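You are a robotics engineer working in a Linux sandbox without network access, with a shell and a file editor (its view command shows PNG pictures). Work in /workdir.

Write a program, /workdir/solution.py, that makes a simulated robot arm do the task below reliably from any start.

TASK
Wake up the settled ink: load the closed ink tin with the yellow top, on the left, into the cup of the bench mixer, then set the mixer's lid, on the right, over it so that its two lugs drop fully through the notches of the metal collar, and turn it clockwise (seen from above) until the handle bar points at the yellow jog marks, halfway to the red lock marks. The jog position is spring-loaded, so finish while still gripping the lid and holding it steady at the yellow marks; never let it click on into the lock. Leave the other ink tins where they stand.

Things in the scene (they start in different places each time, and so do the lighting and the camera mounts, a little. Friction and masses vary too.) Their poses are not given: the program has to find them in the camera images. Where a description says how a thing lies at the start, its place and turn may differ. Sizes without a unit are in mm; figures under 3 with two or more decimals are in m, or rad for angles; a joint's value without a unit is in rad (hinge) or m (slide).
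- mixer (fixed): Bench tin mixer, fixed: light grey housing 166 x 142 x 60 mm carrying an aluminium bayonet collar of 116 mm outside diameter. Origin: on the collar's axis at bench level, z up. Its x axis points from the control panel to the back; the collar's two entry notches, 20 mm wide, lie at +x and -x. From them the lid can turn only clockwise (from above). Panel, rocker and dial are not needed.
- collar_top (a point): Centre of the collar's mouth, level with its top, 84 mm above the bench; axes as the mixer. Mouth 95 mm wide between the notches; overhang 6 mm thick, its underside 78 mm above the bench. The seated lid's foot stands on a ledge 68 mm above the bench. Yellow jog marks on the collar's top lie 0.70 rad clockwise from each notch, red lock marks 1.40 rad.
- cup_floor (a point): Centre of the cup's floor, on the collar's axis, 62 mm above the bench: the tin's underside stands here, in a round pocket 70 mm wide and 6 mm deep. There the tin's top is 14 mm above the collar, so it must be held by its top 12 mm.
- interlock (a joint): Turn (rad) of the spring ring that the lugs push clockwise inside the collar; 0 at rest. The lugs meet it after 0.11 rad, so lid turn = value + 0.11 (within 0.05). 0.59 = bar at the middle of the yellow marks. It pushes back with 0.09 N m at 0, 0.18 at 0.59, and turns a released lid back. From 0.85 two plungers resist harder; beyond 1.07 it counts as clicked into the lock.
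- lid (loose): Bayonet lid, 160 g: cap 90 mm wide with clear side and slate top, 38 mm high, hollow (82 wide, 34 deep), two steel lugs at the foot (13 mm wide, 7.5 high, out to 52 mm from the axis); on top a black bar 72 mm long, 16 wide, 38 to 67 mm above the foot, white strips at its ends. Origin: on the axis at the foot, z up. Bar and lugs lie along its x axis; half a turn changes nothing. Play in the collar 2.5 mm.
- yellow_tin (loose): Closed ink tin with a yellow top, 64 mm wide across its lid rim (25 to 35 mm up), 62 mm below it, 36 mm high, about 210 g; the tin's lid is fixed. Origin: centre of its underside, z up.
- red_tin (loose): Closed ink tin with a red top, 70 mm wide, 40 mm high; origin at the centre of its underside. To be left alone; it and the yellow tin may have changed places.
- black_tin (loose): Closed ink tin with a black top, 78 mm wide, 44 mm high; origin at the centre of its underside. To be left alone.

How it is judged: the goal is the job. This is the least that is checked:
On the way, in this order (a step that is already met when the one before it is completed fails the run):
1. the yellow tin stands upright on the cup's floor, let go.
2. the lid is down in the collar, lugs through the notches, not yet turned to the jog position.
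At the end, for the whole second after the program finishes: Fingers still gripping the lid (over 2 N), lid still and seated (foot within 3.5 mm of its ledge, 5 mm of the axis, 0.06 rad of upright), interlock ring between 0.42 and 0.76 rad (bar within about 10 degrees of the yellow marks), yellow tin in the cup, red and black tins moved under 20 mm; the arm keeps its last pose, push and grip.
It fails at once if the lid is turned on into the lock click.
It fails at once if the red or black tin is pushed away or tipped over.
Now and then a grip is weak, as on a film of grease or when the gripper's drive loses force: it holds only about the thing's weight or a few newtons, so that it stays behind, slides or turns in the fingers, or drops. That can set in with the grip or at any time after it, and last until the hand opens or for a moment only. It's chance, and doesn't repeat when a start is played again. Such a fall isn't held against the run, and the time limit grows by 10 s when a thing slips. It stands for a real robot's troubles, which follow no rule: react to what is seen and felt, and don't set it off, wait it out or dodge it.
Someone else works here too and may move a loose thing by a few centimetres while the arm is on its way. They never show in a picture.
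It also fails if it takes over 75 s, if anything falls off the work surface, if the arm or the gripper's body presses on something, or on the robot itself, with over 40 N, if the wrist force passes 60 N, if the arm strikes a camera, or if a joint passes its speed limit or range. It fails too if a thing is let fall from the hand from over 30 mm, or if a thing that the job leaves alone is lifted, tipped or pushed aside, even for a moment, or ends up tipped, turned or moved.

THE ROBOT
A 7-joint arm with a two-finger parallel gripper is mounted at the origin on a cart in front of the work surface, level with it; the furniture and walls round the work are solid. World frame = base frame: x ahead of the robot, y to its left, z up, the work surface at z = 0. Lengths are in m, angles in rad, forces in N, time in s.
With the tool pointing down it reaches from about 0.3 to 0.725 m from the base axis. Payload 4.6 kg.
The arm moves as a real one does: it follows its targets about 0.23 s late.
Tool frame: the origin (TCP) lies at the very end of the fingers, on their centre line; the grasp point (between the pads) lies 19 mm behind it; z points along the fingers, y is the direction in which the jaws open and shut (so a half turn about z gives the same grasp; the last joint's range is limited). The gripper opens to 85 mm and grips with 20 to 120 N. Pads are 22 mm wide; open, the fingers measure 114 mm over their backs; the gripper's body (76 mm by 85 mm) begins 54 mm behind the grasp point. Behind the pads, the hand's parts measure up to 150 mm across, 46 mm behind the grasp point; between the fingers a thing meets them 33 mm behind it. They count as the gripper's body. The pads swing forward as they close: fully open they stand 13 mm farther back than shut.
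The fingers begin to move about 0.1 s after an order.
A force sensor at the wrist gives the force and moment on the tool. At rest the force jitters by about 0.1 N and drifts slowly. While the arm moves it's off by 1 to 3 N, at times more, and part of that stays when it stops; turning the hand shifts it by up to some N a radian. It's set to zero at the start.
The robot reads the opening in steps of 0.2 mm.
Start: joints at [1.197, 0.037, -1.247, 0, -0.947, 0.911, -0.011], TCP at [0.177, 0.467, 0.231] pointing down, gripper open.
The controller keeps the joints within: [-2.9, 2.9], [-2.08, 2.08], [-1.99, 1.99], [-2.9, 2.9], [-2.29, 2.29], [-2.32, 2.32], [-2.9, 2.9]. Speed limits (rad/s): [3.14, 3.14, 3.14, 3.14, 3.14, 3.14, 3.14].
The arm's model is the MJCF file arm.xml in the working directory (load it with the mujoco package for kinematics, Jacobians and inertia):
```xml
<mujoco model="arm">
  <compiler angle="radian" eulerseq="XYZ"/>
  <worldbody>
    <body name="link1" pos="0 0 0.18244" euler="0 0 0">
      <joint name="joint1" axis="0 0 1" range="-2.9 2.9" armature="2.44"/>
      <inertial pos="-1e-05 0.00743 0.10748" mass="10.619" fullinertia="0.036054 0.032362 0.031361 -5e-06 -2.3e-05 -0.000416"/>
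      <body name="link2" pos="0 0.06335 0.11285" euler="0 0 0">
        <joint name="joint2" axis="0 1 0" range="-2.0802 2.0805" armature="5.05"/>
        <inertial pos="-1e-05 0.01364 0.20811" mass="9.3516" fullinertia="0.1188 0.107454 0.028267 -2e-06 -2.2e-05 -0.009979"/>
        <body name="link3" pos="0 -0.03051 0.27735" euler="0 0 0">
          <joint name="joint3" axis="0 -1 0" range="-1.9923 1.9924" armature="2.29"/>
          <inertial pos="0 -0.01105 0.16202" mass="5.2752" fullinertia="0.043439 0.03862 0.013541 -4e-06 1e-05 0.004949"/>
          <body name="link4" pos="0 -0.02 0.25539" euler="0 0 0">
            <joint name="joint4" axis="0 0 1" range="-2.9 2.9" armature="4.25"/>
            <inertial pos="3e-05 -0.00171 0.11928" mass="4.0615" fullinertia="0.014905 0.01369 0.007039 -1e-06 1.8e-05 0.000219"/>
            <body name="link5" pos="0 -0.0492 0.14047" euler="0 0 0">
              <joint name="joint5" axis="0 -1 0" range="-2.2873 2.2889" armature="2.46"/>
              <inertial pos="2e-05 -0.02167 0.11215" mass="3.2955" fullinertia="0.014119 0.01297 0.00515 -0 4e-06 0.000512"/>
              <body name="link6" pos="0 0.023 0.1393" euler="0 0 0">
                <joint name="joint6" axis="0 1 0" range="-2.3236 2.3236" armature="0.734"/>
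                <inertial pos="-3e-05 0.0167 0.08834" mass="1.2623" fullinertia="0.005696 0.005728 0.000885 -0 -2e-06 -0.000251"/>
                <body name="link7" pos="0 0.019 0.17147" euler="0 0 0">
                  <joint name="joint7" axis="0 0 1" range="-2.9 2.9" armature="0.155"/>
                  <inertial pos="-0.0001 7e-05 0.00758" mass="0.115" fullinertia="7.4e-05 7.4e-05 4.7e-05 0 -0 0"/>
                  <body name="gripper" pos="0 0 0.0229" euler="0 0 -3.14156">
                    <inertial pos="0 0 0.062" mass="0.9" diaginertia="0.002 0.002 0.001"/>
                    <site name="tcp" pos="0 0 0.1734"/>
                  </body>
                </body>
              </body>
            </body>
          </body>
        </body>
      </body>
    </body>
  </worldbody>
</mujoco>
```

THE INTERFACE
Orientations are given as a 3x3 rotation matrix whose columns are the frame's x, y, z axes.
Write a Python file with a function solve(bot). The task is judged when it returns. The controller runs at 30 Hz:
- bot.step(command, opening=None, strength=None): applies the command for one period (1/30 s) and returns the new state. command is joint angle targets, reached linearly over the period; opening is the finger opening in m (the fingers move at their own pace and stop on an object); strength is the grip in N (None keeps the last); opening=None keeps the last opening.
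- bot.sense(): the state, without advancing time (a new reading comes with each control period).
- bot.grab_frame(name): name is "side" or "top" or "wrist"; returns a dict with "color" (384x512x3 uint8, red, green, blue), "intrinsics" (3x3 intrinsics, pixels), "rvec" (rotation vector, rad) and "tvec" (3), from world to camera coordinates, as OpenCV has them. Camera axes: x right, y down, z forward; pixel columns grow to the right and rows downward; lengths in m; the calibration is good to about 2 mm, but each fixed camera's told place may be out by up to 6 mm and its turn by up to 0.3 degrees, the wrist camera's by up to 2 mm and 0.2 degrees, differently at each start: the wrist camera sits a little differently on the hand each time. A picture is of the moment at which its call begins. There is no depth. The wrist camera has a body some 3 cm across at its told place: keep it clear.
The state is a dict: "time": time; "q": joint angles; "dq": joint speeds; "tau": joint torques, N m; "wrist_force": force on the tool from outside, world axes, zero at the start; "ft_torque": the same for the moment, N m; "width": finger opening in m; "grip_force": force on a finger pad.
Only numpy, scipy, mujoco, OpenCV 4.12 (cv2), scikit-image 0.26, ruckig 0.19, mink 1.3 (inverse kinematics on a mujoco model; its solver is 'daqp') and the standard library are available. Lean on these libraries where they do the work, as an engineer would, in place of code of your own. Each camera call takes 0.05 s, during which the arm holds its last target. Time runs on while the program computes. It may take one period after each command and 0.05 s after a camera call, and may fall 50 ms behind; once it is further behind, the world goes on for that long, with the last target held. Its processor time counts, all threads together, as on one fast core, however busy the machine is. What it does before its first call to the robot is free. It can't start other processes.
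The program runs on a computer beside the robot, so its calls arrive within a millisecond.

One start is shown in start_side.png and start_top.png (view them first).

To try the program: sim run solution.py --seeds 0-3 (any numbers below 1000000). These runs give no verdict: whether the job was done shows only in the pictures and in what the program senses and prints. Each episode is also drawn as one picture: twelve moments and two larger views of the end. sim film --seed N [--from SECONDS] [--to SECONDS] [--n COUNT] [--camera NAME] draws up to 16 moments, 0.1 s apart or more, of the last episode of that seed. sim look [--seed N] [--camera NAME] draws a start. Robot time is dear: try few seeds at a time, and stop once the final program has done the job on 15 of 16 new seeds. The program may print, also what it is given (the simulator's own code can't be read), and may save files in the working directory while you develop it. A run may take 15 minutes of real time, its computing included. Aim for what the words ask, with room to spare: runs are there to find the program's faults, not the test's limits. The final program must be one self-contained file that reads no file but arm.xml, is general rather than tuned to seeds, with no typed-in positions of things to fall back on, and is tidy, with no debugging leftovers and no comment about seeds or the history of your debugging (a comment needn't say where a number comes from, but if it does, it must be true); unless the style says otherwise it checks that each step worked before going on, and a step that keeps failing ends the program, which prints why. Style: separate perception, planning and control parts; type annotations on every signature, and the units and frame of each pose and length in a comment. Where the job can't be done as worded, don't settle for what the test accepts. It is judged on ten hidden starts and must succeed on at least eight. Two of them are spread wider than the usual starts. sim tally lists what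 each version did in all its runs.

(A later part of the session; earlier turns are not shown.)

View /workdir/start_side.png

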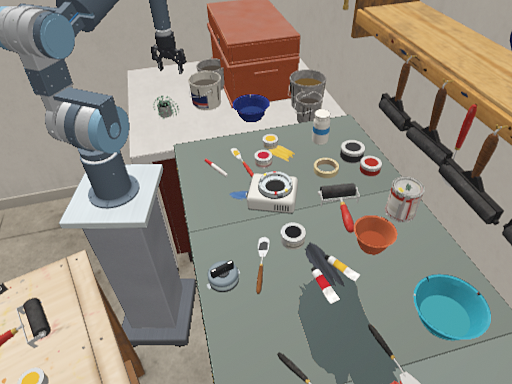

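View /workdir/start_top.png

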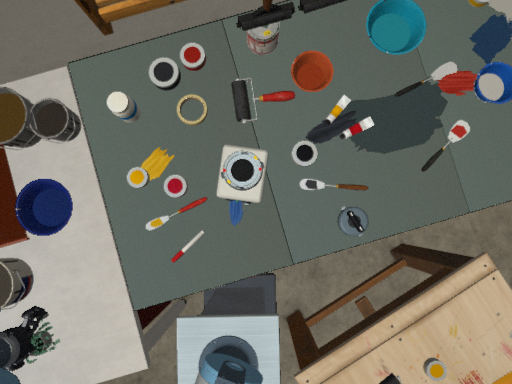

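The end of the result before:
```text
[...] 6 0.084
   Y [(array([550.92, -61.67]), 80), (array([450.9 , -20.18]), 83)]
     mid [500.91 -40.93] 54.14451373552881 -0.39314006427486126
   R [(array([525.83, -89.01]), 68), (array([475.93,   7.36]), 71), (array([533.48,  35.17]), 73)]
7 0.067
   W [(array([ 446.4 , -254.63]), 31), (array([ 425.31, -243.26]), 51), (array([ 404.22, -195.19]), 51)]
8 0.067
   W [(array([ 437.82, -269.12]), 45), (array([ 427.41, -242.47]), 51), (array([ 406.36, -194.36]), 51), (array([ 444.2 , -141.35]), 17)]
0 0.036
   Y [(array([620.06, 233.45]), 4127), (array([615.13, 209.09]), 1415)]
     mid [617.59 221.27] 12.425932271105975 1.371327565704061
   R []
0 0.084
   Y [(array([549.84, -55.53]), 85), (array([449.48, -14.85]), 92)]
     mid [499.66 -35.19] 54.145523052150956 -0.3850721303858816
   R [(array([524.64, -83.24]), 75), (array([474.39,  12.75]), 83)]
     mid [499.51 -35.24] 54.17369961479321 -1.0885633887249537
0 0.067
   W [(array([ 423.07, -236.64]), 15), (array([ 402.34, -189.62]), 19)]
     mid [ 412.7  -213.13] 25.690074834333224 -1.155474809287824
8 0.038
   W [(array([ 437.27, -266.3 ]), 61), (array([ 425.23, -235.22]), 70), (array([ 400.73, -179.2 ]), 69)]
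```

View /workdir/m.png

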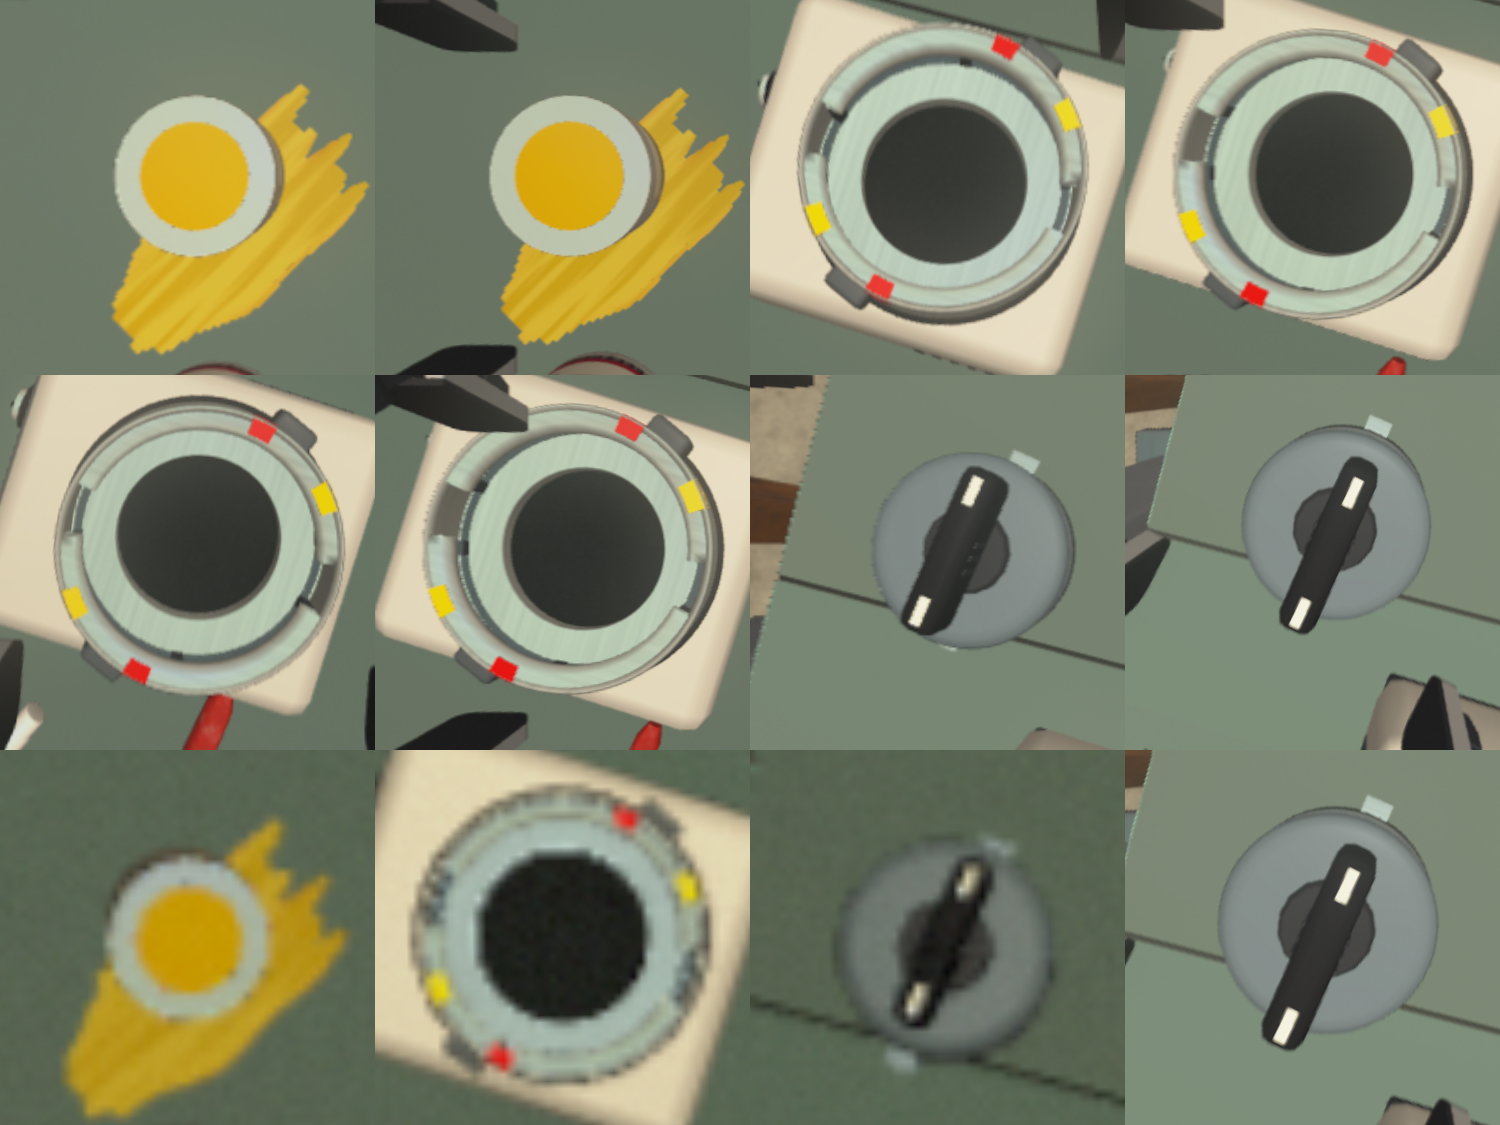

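```bash
cd /workdir; cat > solution.py <<'E'
"""Load the yellow ink tin into the bench mixer, fit the lid and hold it at the jog marks.

Units are m, rad, s and N. Poses are in the world (robot base) frame, z up from the bench,
unless a comment says otherwise. Yaw is counter-clockwise about world z.
"""
import itertools
from typing import Any, Callable, NamedTuple, Optional

import cv2
import mink
import mujoco
import numpy as np
from ruckig import InputParameter, Ruckig, Trajectory
from scipy.optimize import least_squares
from scipy.spatial.transform import Rotation
from skimage.measure import find_contours

Array = np.ndarray

# ======================================================================================
# Scene and robot geometry
# ======================================================================================

UP = np.array([0.0, 0.0, 1.0])  # world z axis

COLLAR_TOP = 0.084      # m above the bench
LEDGE = 0.068           # m above the bench: where the seated lid's foot stands
CUP_FLOOR = 0.062       # m above the bench
MIXER_RADIUS = 0.095    # m: the housing taken as a disc, for clearances
MARK_RADIUS = 0.054     # m from the collar's axis to the middle of a mark, measured in pictures
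JOG_TURN = 0.70         # rad clockwise: notch to yellow mark, and yellow mark to red mark

TIN_HEIGHT = 0.036      # m
TIN_WIDTH = 0.064       # m across the rim
TIN_PLAY = 0.004        # m: radial room for the tin in the cup's pocket
OTHER_TIN_RADIUS = 0.039  # m: the wider of the two tins to leave alone
# Radius of the coloured disc on each tin, measured in pictures, and its height (m).
DISCS = {"yellow": (0.0217, TIN_HEIGHT), "red": (0.0238, 0.040), "black": (0.0265, 0.044)}

LID_RADIUS = 0.045      # m
BAR_TOP = 0.067         # m above the lid's foot
BAR_WIDTH = 0.016       # m
STRIP_SPACING = 0.0524  # m between the middles of the bar's white strips, measured in pictures

PERIOD = 1 / 30         # s per control step
REACH = (0.27, 0.78)    # m from the base axis: where things are looked for


class Pose(NamedTuple):
    """A world position (m) and an attitude (rad): yaw, then pitch about the yawed y axis.

    Tin and lid: the middle of the top face. Hand: the TCP, pointing down at zero pitch.
    Collar: the middle of its mouth, with the yaw along the notches.
    """
    pos: Array
    yaw: float
    pitch: float = 0.0

    def axes(self) -> Array:
        """Rotation from this pose's z-up frame to the world."""
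        return Rotation.from_euler("ZY", [self.yaw, self.pitch]).as_matrix()

    def raised(self, height: float) -> "Pose":
        """This pose moved by `height` (m) along its own up axis."""
        return self._replace(pos=self.pos + height * self.axes()[:, 2])

    def at_height(self, z: float) -> "Pose":
        """This pose moved vertically to world height `z` (m)."""
        return self._replace(pos=np.array([self.pos[0], self.pos[1], z]))


class StepFailed(Exception):
    """A step did not have its intended result."""


def heading(vector: Array) -> float:
    """Yaw (rad) of a world vector."""
    return float(np.arctan2(vector[1], vector[0]))


def nearest_half_turn(yaw: float, reference: float) -> float:
    """The angle equal to `yaw` modulo half a turn that is closest to `reference` (rad)."""
    return reference + (yaw - reference + np.pi / 2) % np.pi - np.pi / 2


def plan_distance(a: Array, b: Array) -> float:
    """Horizontal distance (m) between two world points."""
    return float(np.linalg.norm(a[:2] - b[:2]))


# ======================================================================================
# Perception
# ======================================================================================

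MAP_ORIGIN = np.array([0.12, -0.70])  # m, world x and y of the overhead map's first cell
MAP_SIZE = (380, 700)                 # cells along world x and y
MAP_CELL = 0.002                      # m


class View:
    """A picture with its camera's geometry."""

    def __init__(self, frame: dict[str, Any], place_error: Array) -> None:
        """`place_error` (m, world) is taken off the camera's told place."""
        self.rgb = np.asarray(frame["color"])
        self.grey = cv2.cvtColor(self.rgb, cv2.COLOR_RGB2GRAY).astype(np.float32)
        self.intrinsics = np.asarray(frame["intrinsics"], float)
        self.rotation = cv2.Rodrigues(np.asarray(frame["rvec"], float))[0]  # world to camera
        self.eye = -self.rotation.T @ np.ravel(frame["tvec"]) - place_error  # m, world

    def rays(self, pixels: Array) -> Array:
        """World directions of the sight lines through `pixels` (n x 2: column, row)."""
        pixels = np.reshape(pixels, (-1, 2))
        return np.c_[pixels, np.ones(len(pixels))] @ np.linalg.inv(self.intrinsics).T @ self.rotation

    def on_plane(self, pixels: Array, point: Array, normal: Array = UP) -> Array:
        """World points (m) seen at `pixels` on the plane through `point` (m, world)."""
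        rays = self.rays(pixels)
        return self.eye + rays * ((point - self.eye) @ normal / (rays @ normal))[:, None]

    def overhead_map(self, z: float) -> Array:
        """The grey picture laid out on the level plane at world height `z` (m)."""
        corner = np.array([*MAP_ORIGIN, z]) - self.eye
        cell_to_ray = np.column_stack([[MAP_CELL, 0, 0], [0, MAP_CELL, 0], corner])
        return cv2.warpPerspective(self.grey, self.intrinsics @ self.rotation @ cell_to_ray,
                                   MAP_SIZE, flags=cv2.WARP_INVERSE_MAP | cv2.INTER_LINEAR)

    def colour(self, name: str) -> Array:
        """How far each pixel has the named colour; above 1 it counts as having it."""
        red, green, blue = cv2.split(self.rgb.astype(np.float32))
        if name == "yellow":
            return (np.minimum(red, green) - blue) / (0.33 * np.maximum(red, 80))
        if name == "red":
            return (red - np.maximum(green, blue)) / (0.42 * np.maximum(red, 80))
        return 2 - self.grey / (0.75 * np.median(self.grey))


def blob_centres(mask: Array, min_area: int) -> Array:
    """Centres (pixels, n x 2) of the mask's connected parts of at least `min_area` pixels."""
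    _, _, stats, centres = cv2.connectedComponentsWithStats(mask.astype(np.uint8))
    return centres[1:][stats[1:, cv2.CC_STAT_AREA] >= min_area]


def outlines(view: View, colour: str) -> list[Array]:
    """Sub-pixel outlines (pixels, n x 2) of the patches of a colour."""
    return [c[:, ::-1] for c in find_contours(view.colour(colour), 1.0) if len(c) > 30]


def in_reach(x: Array, y: Array) -> Array:
    """Whether world places (m) lie in the working area ahead of the robot."""
    radius = np.hypot(x, y)
    return (x > MAP_ORIGIN[0]) & (radius > REACH[0]) & (radius < REACH[1])


def template_grid(half_width: float) -> tuple[Array, Array]:
    """World x and y offsets (m) of the cells of a square template."""
    cells = round(half_width / MAP_CELL)
    steps = np.arange(-cells, cells + 1) * MAP_CELL
    return np.meshgrid(steps, steps)


def best_match(view: View, z: float, templates: dict[float, Array]) -> Optional[Pose]:
    """Pose at world height `z` (m) where one of the templates, keyed by yaw, fits best."""
    picture = view.overhead_map(z)
    best, best_score = None, 0.55
    for yaw, template in templates.items():
        blurred = cv2.GaussianBlur(template.astype(np.float32), (0, 0), 0.8)
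        scores = cv2.matchTemplate(picture, blurred, cv2.TM_CCOEFF_NORMED)
        x = MAP_ORIGIN[0] + (np.arange(scores.shape[1]) + len(template) // 2) * MAP_CELL
        y = MAP_ORIGIN[1] + (np.arange(scores.shape[0]) + len(template) // 2) * MAP_CELL
        _, score, _, (column, row) = cv2.minMaxLoc(scores * in_reach(x[None], y[:, None]))
        if score > best_score:
            best, best_score = Pose(np.array([x[column], y[row], z]), yaw), score
    return best


def spot_mixer(view: View) -> Optional[Pose]:
    """Rough place of the mixer from overhead: a dark cup in a wide, bright surround."""
    radius = np.hypot(*template_grid(0.060))
    return best_match(view, LEDGE, {0.0: radius > 0.034})


def spot_lid(view: View) -> Optional[Pose]:
    """Rough pose of the lid from overhead: a black bar with white strips on a slate top."""
    x, y = template_grid(0.036)
    templates = {}
    for yaw in np.linspace(0, np.pi, 18, endpoint=False):
        along = np.abs(x * np.cos(yaw) + y * np.sin(yaw))   # m, lid frame
        across = np.abs(y * np.cos(yaw) - x * np.sin(yaw))  # m, lid frame
        shade = np.where(np.hypot(x, y) < 0.018, 0.3, 0.55)
        shade[(along < 0.036) & (across < BAR_WIDTH / 2)] = 0.12
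        shade[(np.abs(along - STRIP_SPACING / 2) < 0.006) & (across < 0.0023)] = 1.0
        templates[float(yaw)] = shade
    return best_match(view, BAR_TOP, templates)


def spot_tins(view: View, colour: str) -> list[Pose]:
    """Rough poses of the tins of a colour that stand on the bench, best fit first."""
    radius, height = DISCS[colour]
    found = []
    for outline in outlines(view, colour):
        points = view.on_plane(outline, height * UP)
        centre = points.mean(axis=0)
        misfit = np.sqrt(np.mean((np.linalg.norm(points - centre, axis=1) / radius - 1) ** 2))
        if misfit < 0.14 and in_reach(centre[0], centre[1]):
            found.append((misfit, Pose(centre, 0.0)))
    return [pose for _, pose in sorted(found, key=lambda item: item[0])]


def spot_yellow_tin(view: View) -> Optional[Pose]:
    """Rough pose of the yellow tin from overhead."""
    return next(iter(spot_tins(view, "yellow")), None)


def measure_collar(view: View) -> Optional[Pose]:
    """Pose of the collar from its two yellow and two red marks in a wrist view."""
    def opposite_marks(colour: str) -> list[tuple[Array, Array]]:
        marks = view.on_plane(blob_centres(view.colour(colour) > 1, 40), COLLAR_TOP * UP)
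        return [((a + b) / 2, (a - b) / 2) for a, b in itertools.combinations(marks, 2)
                if abs(plan_distance(a, b) / 2 - MARK_RADIUS) < 0.002]

    for (jog_middle, jog), (lock_middle, lock) in itertools.product(
            opposite_marks("yellow"), opposite_marks("red")):
        yaw_by_jog = nearest_half_turn(heading(jog) + JOG_TURN, 0.0)
        yaw_by_lock = nearest_half_turn(heading(lock) + 2 * JOG_TURN, yaw_by_jog)
        if plan_distance(jog_middle, lock_middle) < 0.002 and abs(yaw_by_jog - yaw_by_lock) < 0.05:
            scale = 2 * MARK_RADIUS / (np.linalg.norm(jog) + np.linalg.norm(lock))
            centre = view.eye + scale * ((jog_middle + lock_middle) / 2 - view.eye)
            return Pose(centre, (yaw_by_jog + yaw_by_lock) / 2)
    return None


def calibrate(sightings: list[tuple[Pose, Pose]]) -> tuple[Pose, Array]:
    """Split (hand, collar) sightings at different hand yaws into the collar's true pose and
    the error in the wrist camera's told place (m, in the hand's z-up frame)."""
    design = np.vstack([np.c_[np.eye(2), hand.axes()[:2, :2]] for hand, _ in sightings])
    seen = np.array([collar.pos for _, collar in sightings])
    x, y, error_x, error_y = np.linalg.lstsq(design, seen[:, :2].ravel(), rcond=None)[0]
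    yaw = np.mean([nearest_half_turn(collar.yaw, sightings[0][1].yaw) for _, collar in sightings])
    return (Pose(np.array([x, y, COLLAR_TOP]), float(yaw)),
            np.array([error_x, error_y, seen[:, 2].mean() - COLLAR_TOP]))


def measure_tin(view: View) -> Optional[Pose]:
    """Pose of the yellow tin in a wrist view, by fitting a circle in space to its disc."""
    radius = DISCS["yellow"][0]

    def misfit(circle: Array, pixels: Array) -> Array:
        # circle: centre (m, world), then the x and y slopes of its normal
        points = view.on_plane(pixels, circle[:3], np.array([*circle[3:], 1.0]))
        return np.linalg.norm(points - circle[:3], axis=1) / radius - 1

    best, best_error = None, 0.02
    for outline in outlines(view, "yellow"):
        pixels = outline[::3]
        on_bench = view.on_plane(pixels, np.zeros(3))
        middle, size = cv2.minEnclosingCircle(on_bench[:, :2].astype(np.float32))
        guess = np.r_[view.eye + radius / size * (np.array([*middle, 0.0]) - view.eye), 0.0, 0.0]
        if guess[2] < 0.01 or np.abs(misfit(guess, pixels)).mean() > 0.25:
            continue
        fit = least_squares(misfit, guess, args=(pixels,), x_scale=[0.01, 0.01, 0.01, 1, 1],
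                            loss="soft_l1", f_scale=0.01, max_nfev=25)
        error = np.abs(fit.fun).mean()
        if error < best_error and fit.x[2] > TIN_HEIGHT - 0.012:
            slope = fit.x[3:]
            best = Pose(fit.x[:3], heading(slope), float(np.arctan(np.linalg.norm(slope))))
            best_error = error
    return best


def find_strips(view: View) -> Optional[Array]:
    """Pixels (2 x 2) of the two white strips on the lid's black bar in a wrist view."""
    ground = cv2.morphologyEx(view.grey, cv2.MORPH_OPEN, np.ones((17, 17), np.uint8))
    peak = cv2.dilate(view.grey, np.ones((5, 5), np.uint8))
    bright = (view.grey > 0.6 * peak) & (peak > 2 * ground) & (peak > ground + 60)
    count, labels, stats, centres = cv2.connectedComponentsWithStats(bright.astype(np.uint8))
    strips = []
    for label in range(1, count):
        left, top, width, height, area = stats[label]
        if not 20 < area < 900:
            continue
        window = np.s_[max(top - 3, 0):top + height + 3, max(left - 3, 0):left + width + 3]
        inside = labels[window] == label
        rim = (cv2.dilate(inside.astype(np.uint8), np.ones((7, 7), np.uint8))
               > cv2.dilate(inside.astype(np.uint8), np.ones((3, 3), np.uint8)))
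        white = np.median(view.grey[window][inside])
        if np.percentile(view.grey[window][rim], 85) < 0.5 * white:
            strips.append((centres[label], area, white))
    best, best_white = None, 0.0
    for (a, area_a, white_a), (b, area_b, white_b) in itertools.combinations(strips, 2):
        white = min(white_a, white_b)
        columns, rows = np.round(np.linspace(a, b, 21)[4:-4]).astype(int).T
        sizes = np.sqrt([area_a, area_b]) / np.linalg.norm(a - b)  # as a share of the spacing
        if (white > best_white and np.all((sizes > 0.09) & (sizes < 0.18))
                and np.percentile(view.grey[rows, columns], 85) < 0.5 * white):
            best, best_white = np.array([a, b]), white
    return best


def measure_lid(view: View) -> Optional[Pose]:
    """Pose of the lid in one wrist view, taking it to be level."""
    pixels = find_strips(view)
    if pixels is None:
        return None
    a, b = view.on_plane(pixels, np.zeros(3))
    centre = view.eye + STRIP_SPACING / plan_distance(a, b) * ((a + b) / 2 - view.eye)
    return Pose(centre, heading(a - b))


def triangulate_lid(first: View, second: View) -> Optional[Pose]:
    """Pose of a lid that may lean, from two wrist views with the same hand yaw."""
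    pixels, others = find_strips(first), find_strips(second)
    if pixels is None or others is None:
        return None
    if (pixels[0] - pixels[1]) @ (others[0] - others[1]) < 0:
        others = others[::-1]
    projections = [v.intrinsics @ v.rotation @ np.c_[np.eye(3), -v.eye] for v in (first, second)]
    points = cv2.triangulatePoints(*projections, pixels.T.copy(), others.T.copy())
    a, b = (points[:3] / points[3]).T
    if abs(np.linalg.norm(a - b) - STRIP_SPACING) > 0.004:
        return None
    return Pose((a + b) / 2, heading(a - b), float(np.arctan2(b[2] - a[2], plan_distance(a, b))))


# ======================================================================================
# Planning
# ======================================================================================

class Thing(NamedTuple):
    """How a loose thing is found and held."""
    name: str
    spot: Callable[[View], Optional[Pose]]     # in the overhead picture
    measure: Callable[[View], Optional[Pose]]  # in a wrist picture
    height: float    # m from its underside to its top
    width: float     # m between the pads when it is held
    opening: float   # m between the pads on the way in and out
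    depth: float     # m from its top down to the TCP when it is held
    strength: float  # N


class Obstacle(NamedTuple):
    """An upright cylinder to keep away from: centre (m, world) and radius (m)."""
    pos: Array
    radius: float


# At the tin's width the fingertips stand about 6 mm short of the TCP, so they take its top 11 mm.
TIN = Thing("yellow tin", spot_yellow_tin, measure_tin, TIN_HEIGHT, TIN_WIDTH, 0.085, 0.017, 60.0)
LID = Thing("lid", spot_lid, measure_lid, BAR_TOP, BAR_WIDTH, 0.050, 0.023, 80.0)

TRAVEL_HEIGHT = 0.165  # m, world z of the empty hand's TCP between places
CARRY_GAP = 0.014      # m between a carried thing's underside and the top of what it passes over
LEAN_LIMIT = 0.06      # rad: a thing that leans less counts as upright
SLIP_LIMIT = 0.004     # m: a thing that has shifted less in the fingers counts as held


def facing(pose: Pose, reference: float) -> Pose:
    """The same grasp as `pose`, turned by half turns to a yaw near `reference` (rad)."""
    yaw = nearest_half_turn(pose.yaw, reference)
    return Pose(pose.pos, yaw, pose.pitch * float(np.cos(yaw - pose.yaw)))


def clearance(points: Array, obstacles: list[Obstacle]) -> float:
    """Least horizontal distance (m) from world points (n x 3, m) to the obstacles."""
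    return min((float(np.linalg.norm(points[:, :2] - o.pos[:2], axis=1).min()) - o.radius
                for o in obstacles), default=np.inf)


def free_yaw(centre: Array, obstacles: list[Obstacle], preferred: float) -> float:
    """Hand yaw near `preferred` (rad) that leaves the open fingers room round `centre` (m)."""
    def merit(yaw: float) -> float:
        backs = centre + np.outer([-0.057, 0.057], [-np.sin(yaw), np.cos(yaw), 0.0])
        return min(clearance(backs, obstacles), 0.035) - 0.004 * abs(yaw - preferred)

    return float(max([preferred, *(heading(centre) + np.linspace(-1.5, 1.5, 21))], key=merit))


def curve(start: Array, end: Array, bow: float, share: Array) -> Array:
    """World points (m) at `share` (0 to 1) of a path that bows `bow` (m) to the left."""
    left = np.cross(UP, end - start) / max(plan_distance(start, end), 1e-9)
    return start + np.outer(share, end - start) + np.outer(4 * bow * share * (1 - share), left)


def carry_bow(start: Array, end: Array, obstacles: list[Obstacle]) -> float:
    """Sideways bow (m) that keeps a load from passing over the obstacles (ends: m, world)."""
    def merit(bow: float) -> float:
        path = curve(start, end, bow, np.linspace(0, 1, 25))
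        radii = np.linalg.norm(path[:, :2], axis=1)
        out_of_reach = max(radii.max() - 0.70, 0.32 - radii.min(), 0.0)
        return min(clearance(path, obstacles), 0.06) - 0.1 * abs(bow) - 10 * out_of_reach

    return float(max(np.linspace(-0.14, 0.14, 15), key=merit))


def hand_pose_for(goal: Pose, held: Pose, hand: Pose) -> Pose:
    """Hand pose that brings a thing seen at `held`, with the hand at `hand`, to `goal`."""
    turn = goal.yaw - held.yaw
    offset = Rotation.from_euler("z", turn).apply(hand.pos - held.pos)  # m, world
    return Pose(goal.pos + offset, hand.yaw + turn)


def on_bench(thing: Thing, pose: Pose) -> bool:
    """Whether the thing's top is at the height it has when it stands on the bench."""
    return abs(pose.pos[2] - thing.height) < 0.004


def tin_in_cup(tin: Pose, collar: Pose) -> bool:
    """Whether the tin stands upright on the cup's floor."""
    return (plan_distance(tin.pos, collar.pos) < TIN_PLAY + 0.001 and abs(tin.pitch) < LEAN_LIMIT
            and abs(tin.pos[2] - TIN_HEIGHT - CUP_FLOOR) < 0.003)


def lid_in_collar(lid: Pose, collar: Pose) -> bool:
    """Whether the lid is down in the collar with its lugs below the overhang."""
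    return plan_distance(lid.pos, collar.pos) < 0.004 and abs(lid.pos[2] - BAR_TOP - LEDGE) < 0.003


# ======================================================================================
# Control
# ======================================================================================

FAST, CARRY, CAREFUL, SLOW = 0.40, 0.25, 0.04, 0.010  # m/s of the TCP
BUMP_FORCE = 10.0   # N upward on the hand that stops a guarded move
TOUCH_FORCE = 3.0   # N upward on the hand that tells that a held thing stands on something


class Arm:
    """Cartesian motion, gripper and cameras of the robot."""

    def __init__(self, bot: Any) -> None:
        model = mujoco.MjModel.from_xml_path("arm.xml")
        self.bot = bot
        self.commanded = mink.Configuration(model)
        self.measured = mink.Configuration(model)
        self.tcp_task = mink.FrameTask("tcp", "site", position_cost=1.0, orientation_cost=0.5)
        self.posture_task = mink.PostureTask(model, 1e-3 * np.array([0, 1, 1, 10, 1, 1, 0]))
        self.limits = [mink.ConfigurationLimit(model, min_distance_from_limits=0.03)]
        self.camera_error = np.zeros(3)  # m, in the hand's z-up frame
        self.state = bot.sense()
        self.commanded.update(np.array(self.state["q"]))
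        self.posture_task.set_target_from_configuration(self.commanded)
        self.target = self.pose()

    def pose(self) -> Pose:
        """The hand's measured pose."""
        self.measured.update(np.array(self.state["q"]))
        tcp = self.measured.get_transform_frame_to_world("tcp", "site")
        x_axis = tcp.rotation().as_matrix()[:, 0]
        return Pose(tcp.translation().copy(), heading(x_axis), float(-np.arcsin(x_axis[2])))

    def upward_force(self) -> float:
        """Force on the hand along world z (N), including the sensor's offset."""
        return float(self.state["wrist_force"][2])

    def view(self, camera: str = "wrist") -> View:
        """Take a picture."""
        error = self.pose().axes() @ self.camera_error if camera == "wrist" else np.zeros(3)
        return View(self.bot.grab_frame(camera), error)

    def command(self, pose: Pose) -> None:
        """Send the hand towards `pose` for one period."""
        tool = mink.SO3.from_matrix(pose.axes() @ np.diag([1.0, -1.0, -1.0]))
        self.tcp_task.set_target(mink.SE3.from_rotation_and_translation(tool, pose.pos))
        for _ in range(3):
            change = mink.solve_ik(self.commanded, [self.tcp_task, self.posture_task], 1.0,
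                                   "daqp", damping=1e-5, limits=self.limits)
            self.commanded.integrate_inplace(change, 1.0)
        self.target = pose
        self.state = self.bot.step(self.commanded.q)

    def hold(self, duration: float) -> None:
        """Keep the last target for `duration` (s)."""
        for _ in range(round(duration / PERIOD)):
            self.state = self.bot.step(self.commanded.q)

    def move(self, goal: Pose, speed: float = FAST, turn_speed: float = 1.8, bow: float = 0.0,
             settle: bool = True, stop_if: Optional[Callable[[], bool]] = None) -> bool:
        """Move the hand to `goal` at `speed` (m/s) and `turn_speed` (rad/s), on a path bowed
        by `bow` (m). If `stop_if` comes true on the way, stop there and return False."""
        start = self.target
        length = max(float(np.linalg.norm(goal.pos - start.pos)) + 2 * abs(bow), 1e-4)
        angle = max(abs(goal.yaw - start.yaw), 2 * abs(goal.pitch - start.pitch), 1e-3)
        limits, timing = InputParameter(1), Trajectory(1)
        limits.current_position, limits.target_position = [0.0], [1.0]
        limits.max_velocity = [min(speed / length, turn_speed / angle)]
        limits.max_acceleration = [min(1.0 / length, 5.0 / angle)]
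        limits.max_jerk = [min(8.0 / length, 40.0 / angle)]
        Ruckig(1).calculate(limits, timing)
        for time in np.arange(PERIOD, timing.duration + (0.8 if settle else PERIOD), PERIOD):
            share = timing.at_time(min(time, timing.duration))[0][0]
            self.command(Pose(curve(start.pos, goal.pos, bow, np.array([share]))[0],
                              start.yaw + share * (goal.yaw - start.yaw),
                              start.pitch + share * (goal.pitch - start.pitch)))
            if stop_if is not None and stop_if():
                if speed <= CAREFUL:  # slow enough to take back the lead that the target has
                    self.command(self.target._replace(pos=self.pose().pos))
                self.hold(0.4)
                return False
            if time > timing.duration + 0.2 and np.abs(self.state["dq"]).max() < 0.008:
                break
        return True

    def rise(self, z: float = TRAVEL_HEIGHT) -> None:
        """Raise the hand straight up to at least world height `z` (m)."""
        if self.target.pos[2] < z:
            self.move(self.target.at_height(z), settle=False)

    def lower(self, goal: Pose, speed: float) -> bool:
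        """Move down to `goal` at `speed` (m/s); return False if something is in the way."""
        free = self.upward_force()
        return self.move(goal, speed, stop_if=lambda: self.upward_force() - free > BUMP_FORCE)

    def set_down(self, goal: Pose) -> bool:
        """Lower the held thing until it stands, which it should with the hand at `goal`;
        return False if it is stopped earlier."""
        free = self.upward_force()
        if not self.lower(goal.raised(0.001), SLOW):
            return False
        self.move(goal.raised(-0.002), 0.003,
                  stop_if=lambda: self.upward_force() - free > TOUCH_FORCE)
        return True

    def set_fingers(self, opening: float, strength: Optional[float] = None) -> None:
        """Order a finger opening (m) and grip (N) without waiting for it."""
        self.state = self.bot.step(self.commanded.q, opening, strength)

    def move_fingers(self, opening: float, strength: Optional[float] = None) -> None:
        """Order a finger opening (m) and grip (N) and wait until the fingers stop."""
        self.set_fingers(opening, strength)
        self.hold(0.2)
        for _ in range(15):
            width = self.state["width"]
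            self.hold(0.13)
            if abs(self.state["width"] - width) < 0.0003:
                break

    def has(self, thing: Thing) -> bool:
        """Whether the fingers stand as far apart as the thing is wide."""
        return abs(self.state["width"] - thing.width) < 0.005

    def grips(self, thing: Thing) -> bool:
        """Whether the fingers press on the thing with most of the force ordered."""
        return self.has(thing) and self.state["grip_force"] > 0.5 * thing.strength


# ======================================================================================
# The job
# ======================================================================================

ATTEMPTS = 4  # per step


class Job:
    """The steps of the task, each checked and tried again if it did not work."""

    def __init__(self, bot: Any) -> None:
        self.arm = Arm(bot)
        self.park = self.arm.target  # hand pose that leaves the overhead camera a clear view
        self.collar: Optional[Pose] = None
        self.last_seen: dict[str, Optional[Pose]] = {}
        self.other_tins: list[Obstacle] = []

    def run(self) -> None:
        """Do the steps in order; give up on one that keeps failing."""
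        for name, step in (("find the mixer", self.find_mixer), ("load the tin", self.load_tin),
                           ("fit and turn the lid", self.fit_lid)):
            for _ in range(ATTEMPTS):
                try:
                    step()
                    break
                except StepFailed as reason:
                    self.say(f"{name}: {reason}")
            else:
                self.say(f"stopping: could not {name} in {ATTEMPTS} attempts")
                return
        self.say("the tin is loaded and the lid is held at the jog marks")

    def say(self, text: str) -> None:
        """Print a message with the robot's time."""
        print(f"[{self.arm.state['time']:.1f} s] {text}")

    # ---- looking ----

    def survey(self) -> View:
        """Note where the loose things are in an overhead picture, with the arm out of it."""
        if plan_distance(self.arm.target.pos, self.park.pos) > 0.01:
            self.arm.rise()
            self.arm.move(self.park, bow=carry_bow(self.arm.target.pos, self.park.pos, []))
        view = self.arm.view("top")
        self.last_seen = {thing.name: thing.spot(view) for thing in (TIN, LID)}
        self.other_tins = [Obstacle(tin.pos, OTHER_TIN_RADIUS)
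                           for colour in ("red", "black") for tin in spot_tins(view, colour)]
        return view

    def find_mixer(self) -> None:
        """Measure the collar from two sides, which also calibrates the wrist camera."""
        rough = spot_mixer(self.survey())
        if rough is None:
            raise StepFailed("the mixer is not in the overhead picture")
        sightings = []
        for turn in (1.5, -0.5, 0.5, -1.5):
            self.arm.move(Pose(rough.pos, heading(rough.pos) + turn).at_height(0.14))
            collar = measure_collar(self.arm.view())
            if collar is not None:
                sightings.append((self.arm.pose(), collar))
            if len(sightings) == 2:
                self.collar, self.arm.camera_error = calibrate(sightings)
                return
        raise StepFailed("the collar's marks cannot be made out")

    def look_at(self, thing: Thing) -> Pose:
        """Measure the thing's pose from where the hand is."""
        pose = thing.measure(self.arm.view()) or thing.measure(self.arm.view())
        if pose is None:
            raise StepFailed(f"the {thing.name} is not in sight")
        self.last_seen[thing.name] = pose
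        return pose

    def seek(self, thing: Thing) -> Pose:
        """Find the thing with the empty hand: first where it was last, then from overhead."""
        self.arm.set_fingers(TIN.opening)
        for resurvey in (False, True):
            if resurvey:
                self.survey()
            rough = self.last_seen[thing.name]
            if rough is None:
                continue
            self.arm.rise()
            above = self.grasp_attitude(thing, rough._replace(pitch=0.0))
            for z in (TRAVEL_HEIGHT, TRAVEL_HEIGHT + 0.09):
                self.arm.move(above.at_height(z), bow=carry_bow(self.arm.target.pos, above.pos, []))
                pose = thing.measure(self.arm.view())
                if pose is not None:
                    return pose
        self.last_seen[thing.name] = None
        raise StepFailed(f"the {thing.name} is nowhere to be seen top side up")

    def look_at_loose_lid(self) -> Pose:
        """Measure the lid; unless it stands on the bench it may lean, which takes two views."""
        lid = self.look_at(LID)
        if on_bench(LID, lid):
            return lid
        first, hand = self.arm.view(), self.arm.target
        self.arm.move(hand._replace(pos=hand.pos - 0.06 * hand.axes()[:, 0]).raised(0.01))
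        lid = triangulate_lid(first, self.arm.view())
        if lid is None:
            raise StepFailed("cannot tell how the lid lies")
        self.arm.move(hand)
        return lid

    # ---- handling ----

    def grasp_attitude(self, thing: Thing, pose: Pose) -> Pose:
        """The thing's pose with the yaw and pitch at which the hand should take it."""
        if abs(pose.pitch) < LEAN_LIMIT or on_bench(thing, pose):
            pose = pose._replace(pitch=0.0)
            if on_bench(thing, pose):
                pose = pose.at_height(thing.height)
            if thing is TIN:
                obstacles = [*self.other_tins, Obstacle(self.collar.pos, MIXER_RADIUS)]
                return pose._replace(yaw=free_yaw(pose.pos, obstacles, self.arm.target.yaw))
        outward = heading(pose.pos)
        return facing(pose, outward + float(np.clip(self.arm.target.yaw - outward, -0.3, 0.3)))

    def grasp(self, thing: Thing) -> Pose:
        """Close in on the thing, following it if it has been moved, and grip it.
        Returns its pose before the grip."""
        arm = self.arm
        aim = self.grasp_attitude(thing, self.seek(thing))
        arm.set_fingers(thing.opening)
        gap = 0.015 if on_bench(thing, aim) else 0.035  # m from the thing's top up to the TCP
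        for _ in range(ATTEMPTS):
            arm.move(aim.raised(gap))
            seen = self.look_at_loose_lid() if thing is LID else self.look_at(TIN)
            previous, aim = aim, self.grasp_attitude(thing, seen)
            if plan_distance(aim.pos, previous.pos) < 0.003 and abs(aim.yaw - previous.yaw) < 0.2:
                break
        else:
            raise StepFailed(f"the {thing.name} does not stay in one place")
        if not arm.lower(aim.raised(-thing.depth), CAREFUL):
            raise StepFailed(f"the fingers met something on the way to the {thing.name}")
        if plan_distance(self.look_at(thing).pos, aim.pos) > 0.006 and on_bench(thing, aim):
            raise StepFailed(f"the {thing.name} has been moved")
        arm.move_fingers(0.0, thing.strength)
        if not arm.grips(thing):
            arm.move_fingers(thing.opening)
            raise StepFailed(f"no firm grip on the {thing.name}")
        return aim

    def held_pose(self, thing: Thing) -> Optional[Pose]:
        """The thing's pose if it is still gripped where it was taken, else None."""
        seen, hand = thing.measure(self.arm.view()), self.arm.pose()
        if (seen is None or not self.arm.grips(thing)
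                or np.linalg.norm(seen.pos - hand.raised(thing.depth).pos) > SLIP_LIMIT):
            return None
        return facing(seen, hand.yaw) if thing is LID else seen._replace(yaw=hand.yaw)

    def carry(self, thing: Thing, goal: Pose) -> None:
        """Move the hand with the thing to `goal`, going round the other tins."""
        arm = self.arm
        bow = carry_bow(arm.target.pos, goal.pos, self.other_tins)
        if not arm.move(goal, CARRY, bow=bow, stop_if=lambda: not arm.has(thing)):
            self.last_seen[thing.name] = arm.pose()
            arm.move_fingers(thing.opening)
            raise StepFailed(f"the {thing.name} slipped out of the fingers")

    def put_back(self, thing: Thing, hand: Pose) -> None:
        """Stand the thing where it was gripped with the hand at `hand`, and let go."""
        if plan_distance(hand.pos, self.arm.target.pos) > 0.001:
            self.carry(thing, hand.at_height(self.arm.target.pos[2]))
        self.carry(thing, hand.at_height(hand.pos[2] + thing.depth))
        self.arm.lower(hand, 1.5 * SLOW)
        self.arm.move_fingers(thing.opening)
        self.last_seen[thing.name] = hand

    def lift(self, thing: Thing, z: float) -> None:
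        """Lift the gripped thing until the TCP is at world height `z` (m); check that it came."""
        start = self.arm.target
        self.carry(thing, Pose(start.pos, start.yaw).at_height(max(z, start.pos[2] + 0.02)))
        if self.held_pose(thing) is None:
            self.put_back(thing, start)
            raise StepFailed(f"the grip on the {thing.name} gave way as it was lifted")

    # ---- the tin ----

    def load_tin(self) -> None:
        """Stand the yellow tin on the cup's floor and let go."""
        arm = self.arm
        over = COLLAR_TOP + CARRY_GAP + TIN.height - TIN.depth  # m, world z of the TCP
        self.grasp(TIN)
        self.lift(TIN, over)
        goal = Pose(self.collar.pos, arm.target.yaw).at_height(CUP_FLOOR + TIN.height)
        self.carry(TIN, goal.at_height(arm.target.pos[2]))
        hand = arm.pose()
        held = TIN.measure(arm.view()) or hand.raised(TIN.depth)
        down = hand_pose_for(goal, held._replace(yaw=hand.yaw), hand)
        self.carry(TIN, down.raised(LEDGE - CUP_FLOOR + 0.004))
        arm.set_down(down)
        arm.move_fingers(TIN.opening)
        arm.move(goal.raised(0.035))
        if not tin_in_cup(self.look_at(TIN), self.collar):
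            raise StepFailed("the tin does not stand flat in the cup")

    # ---- the lid ----

    def fit_lid(self) -> None:
        """Take the lid from wherever it is to the jog position, and keep hold of it."""
        if not lid_in_collar(self.grasp(LID), self.collar):
            self.insert_lid()
        self.turn_lid()

    def insert_lid(self) -> None:
        """Bring the gripped lid over the tin and lower its lugs through the notches."""
        arm = self.arm
        over = CUP_FLOOR + TIN.height + CARRY_GAP + LID.height - LID.depth  # m, world z of the TCP
        source = arm.target
        self.lift(LID, over)
        goal = facing(self.collar, heading(self.collar.pos)).at_height(LEDGE + LID.height)
        self.carry(LID, goal.at_height(arm.target.pos[2]))
        held = self.held_pose(LID)
        if held is None:
            self.put_back(LID, source)
            raise StepFailed("the grip on the lid gave way as it was carried")
        down = hand_pose_for(goal, held, arm.pose())
        self.carry(LID, down.raised(COLLAR_TOP - LEDGE + 0.003))
        if not arm.set_down(down):
            self.carry(LID, down.at_height(over))
            self.put_back(LID, source)
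            raise StepFailed("the lugs did not pass the notches")

    def turn_lid(self) -> None:
        """Turn the seated lid to the yellow marks and check that it stays there."""
        arm = self.arm
        start = arm.target
        jog = nearest_half_turn(self.collar.yaw, start.yaw) - JOG_TURN  # rad, yaw of the bar
        self.last_seen[LID.name] = start
        for _ in range(ATTEMPTS):
            lid = self.held_pose(LID)
            if lid is None or not lid_in_collar(lid, self.collar):
                break
            if abs(lid.yaw - jog) < 0.02:
                return
            goal = hand_pose_for(Pose(self.collar.pos, jog), lid, arm.pose())
            if abs(goal.yaw - jog) > 0.1:  # the bar has twisted in the fingers
                break
            if not arm.move(goal.at_height(start.pos[2]), CARRY, turn_speed=0.6,
                            stop_if=lambda: not arm.grips(LID)):
                break
        arm.move(start, CARRY, turn_speed=0.8)
        arm.move_fingers(LID.opening)
        raise StepFailed("the lid did not stay seated and firmly gripped while it was turned")


def solve(bot: Any) -> None:
    """Entry point: do the job with the given robot."""
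    cv2.setNumThreads(1)
    Job(bot).run()
E
cat > dbg_tail.py <<'E'

import pickle, time as _t, traceback
np.set_printoptions(precision=4,suppress=True,linewidth=200)
_solve=solve
class _B:
    def __init__(s,b): s.b=b; s.F=[]; s.L=[]; s.t=0
    def sense(s): return s.b.sense()
    def step(s,*a):
        r=s.b.step(*a); s.L.append((np.array(a[0]),r)); s.t=r['time']; return r
    def grab_frame(s,n):
        f=s.b.grab_frame(n); s.F.append((s.t,n,f)); return f
def solve(bot):
    global TIN,LID
    b=_B(bot); cv2.setNumThreads(1)
    def w(f):
        def g(*a):
            r=f(*a); h=j.arm.pose(); s=j.arm.state
            print(f"  {b.t:.1f} {f.__name__}",None if r is None else f"{np.round(r.pos*1e3,1)} y{r.yaw:.3f} p{r.pitch:.3f}",f"| hand {np.round(h.pos*1e3,1)} {h.yaw:.3f} w{s['width']*1e3:.1f} g{s['grip_force']:.0f} fz{s['wrist_force'][2]:.1f} mz{s['ft_torque'][2]:.2f}"); return r
        return g
    TIN=TIN._replace(measure=w(measure_tin)); LID=LID._replace(measure=w(measure_lid))
    globals()['triangulate_lid']=w(triangulate_lid)
    j=Job(b)
    try: j.run()
    except Exception: print(traceback.format_exc())
    finally:
        print(j.collar,j.arm.camera_error)
        n=f'd/r{int(_t.time()*10)%10**7}_{int(b.F[0][2]["color"].sum())%1000}.pkl'; print(n)
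        pickle.dump((b.F,b.L),open(n,'wb'))
E
cat > go.sh <<'E'
cat solution.py dbg_tail.py > dbg.py; sim run dbg.py --seeds $1
E
cat > t.py <<'E'
from solution import *
import pickle,time
F,L=pickle.load(open('d/p1.pkl','rb'))
V=[View(f,np.zeros(3)) for f in F]
def T(f,*a):
    t=time.time(); r=f(*a); print(f.__name__,r,round(time.time()-t,3))
T(spot_mixer,V[0]);T(spot_lid,V[0])
for c in DISCS:T(spot_tins,V[0],c)
for v in V[1:]:
    print();T(measure_collar,v);T(measure_tin,v);T(measure_lid,v)
for v in V[:3]:
  for c in DISCS:
    for o in outlines(v,c):
        p=v.on_plane(o,DISCS[c][1]*UP); r=np.linalg.norm(p-p.mean(0),axis=1)
        if r.std()<.1*r.mean(): print(c,p.mean(0),r.mean())
E
python t.py
```

```text
spot_mixer Pose(pos=array([ 0.5  , -0.036,  0.068]), yaw=0.0, pitch=0.0) 0.012
spot_lid Pose(pos=array([ 0.414, -0.214,  0.067]), yaw=1.9198621771937625, pitch=0.0) 0.094
spot_tins [Pose(pos=array([0.61465526, 0.20871013, 0.036     ]), yaw=0.0, pitch=0.0)] 0.006
spot_tins [Pose(pos=array([0.61483468, 0.32702774, 0.04      ]), yaw=0.0, pitch=0.0)] 0.005
spot_tins [Pose(pos=array([ 0.6433984 , -0.24751605,  0.044     ]), yaw=0.0, pitch=0.0)] 0.024

measure_collar None 0.007
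measure_tin Pose(pos=array([0.61709232, 0.2032378 , 0.03667382]), yaw=-3.083844280225222, pitch=0.01968658888931957) 0.007
measure_lid None 0.003

measure_collar None 0.004
measure_tin Pose(pos=array([0.61720958, 0.20307304, 0.03680517]), yaw=-3.0462799048311737, pitch=0.008147067410252489) 0.006
measure_lid None 0.002

measure_collar Pose(pos=array([ 0.50141248, -0.04363793,  0.08426961]), yaw=0.30822541657722, pitch=0.0) 0.004
measure_tin None 0.002
measure_lid None 0.003

measure_collar Pose(pos=array([ 0.50113508, -0.04076149,  0.08444049]), yaw=0.30863981626976467, pitch=0.0) 0.004
measure_tin None 0.002
measure_lid None 0.003

measure_collar Pose(pos=array([ 0.50404552, -0.04034734,  0.08464159]), yaw=0.3075430714488181, pitch=0.0) 0.004
measure_tin None 0.003
measure_lid None 0.002

measure_collar Pose(pos=array([ 0.50123183, -0.04087315,  0.08464872]), yaw=0.30786235780483995, pitch=0.0) 0.004
measure_tin None 0.003
measure_lid None 0.002

measure_collar None 0.004
measure_tin None 0.002
measure_lid Pose(pos=array([ 0.41494261, -0.21931376,  0.06756771]), yaw=-1.1575100826888094, pitch=0.0) 0.003

measure_collar None 0.004
measure_tin None 0.002
measure_lid Pose(pos=array([ 0.41692109, -0.21855598,  0.06730885]), yaw=-1.1573575047158224, pitch=0.0) 0.003
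yellow [0.793483   0.10407413 0.036     ] 0.04688138656821092
yellow [0.79508568 0.10605867 0.036     ] 0.03949278333848375
yellow [0.61465526 0.20871013 0.036     ] 0.021706178030862475
yellow [-0.01731723 -0.61888581  0.036     ] 0.020625630654636726
red [0.96483127 0.10091505 0.04      ] 0.025298811280022725
red [ 0.90292191 -0.27248462  0.04      ] 0.06525664759587278
red [0.61483468 0.32702774 0.04      ] 0.023016153824911165
black [0.96345589 0.10124351 0.044     ] 0.023797101836701542
black [0.91188257 0.19084729 0.044     ] 0.029918357545359403
black [0.77343811 0.54690531 0.044     ] 0.05452047190241668
black [ 0.6433984  -0.24751605  0.044     ] 0.025051872555381792
black [0.61549125 0.32507443 0.044     ] 0.02075705686127886
black [ 0.49981848 -0.03418655  0.044     ] 0.03408952587192891
yellow [0.61694169 0.20327708 0.036     ] 0.021691504582329237
red [0.61787383 0.32143956 0.04      ] 0.023631677827594837
black [0.61906375 0.31978285 0.044     ] 0.022633702361954403
yellow [0.61722034 0.20299524 0.036     ] 0.021760593530565663
red [0.61803089 0.3215475  0.04      ] 0.02378932993560079
black [0.61971403 0.31901822 0.044     ] 0.022838210403462608
```

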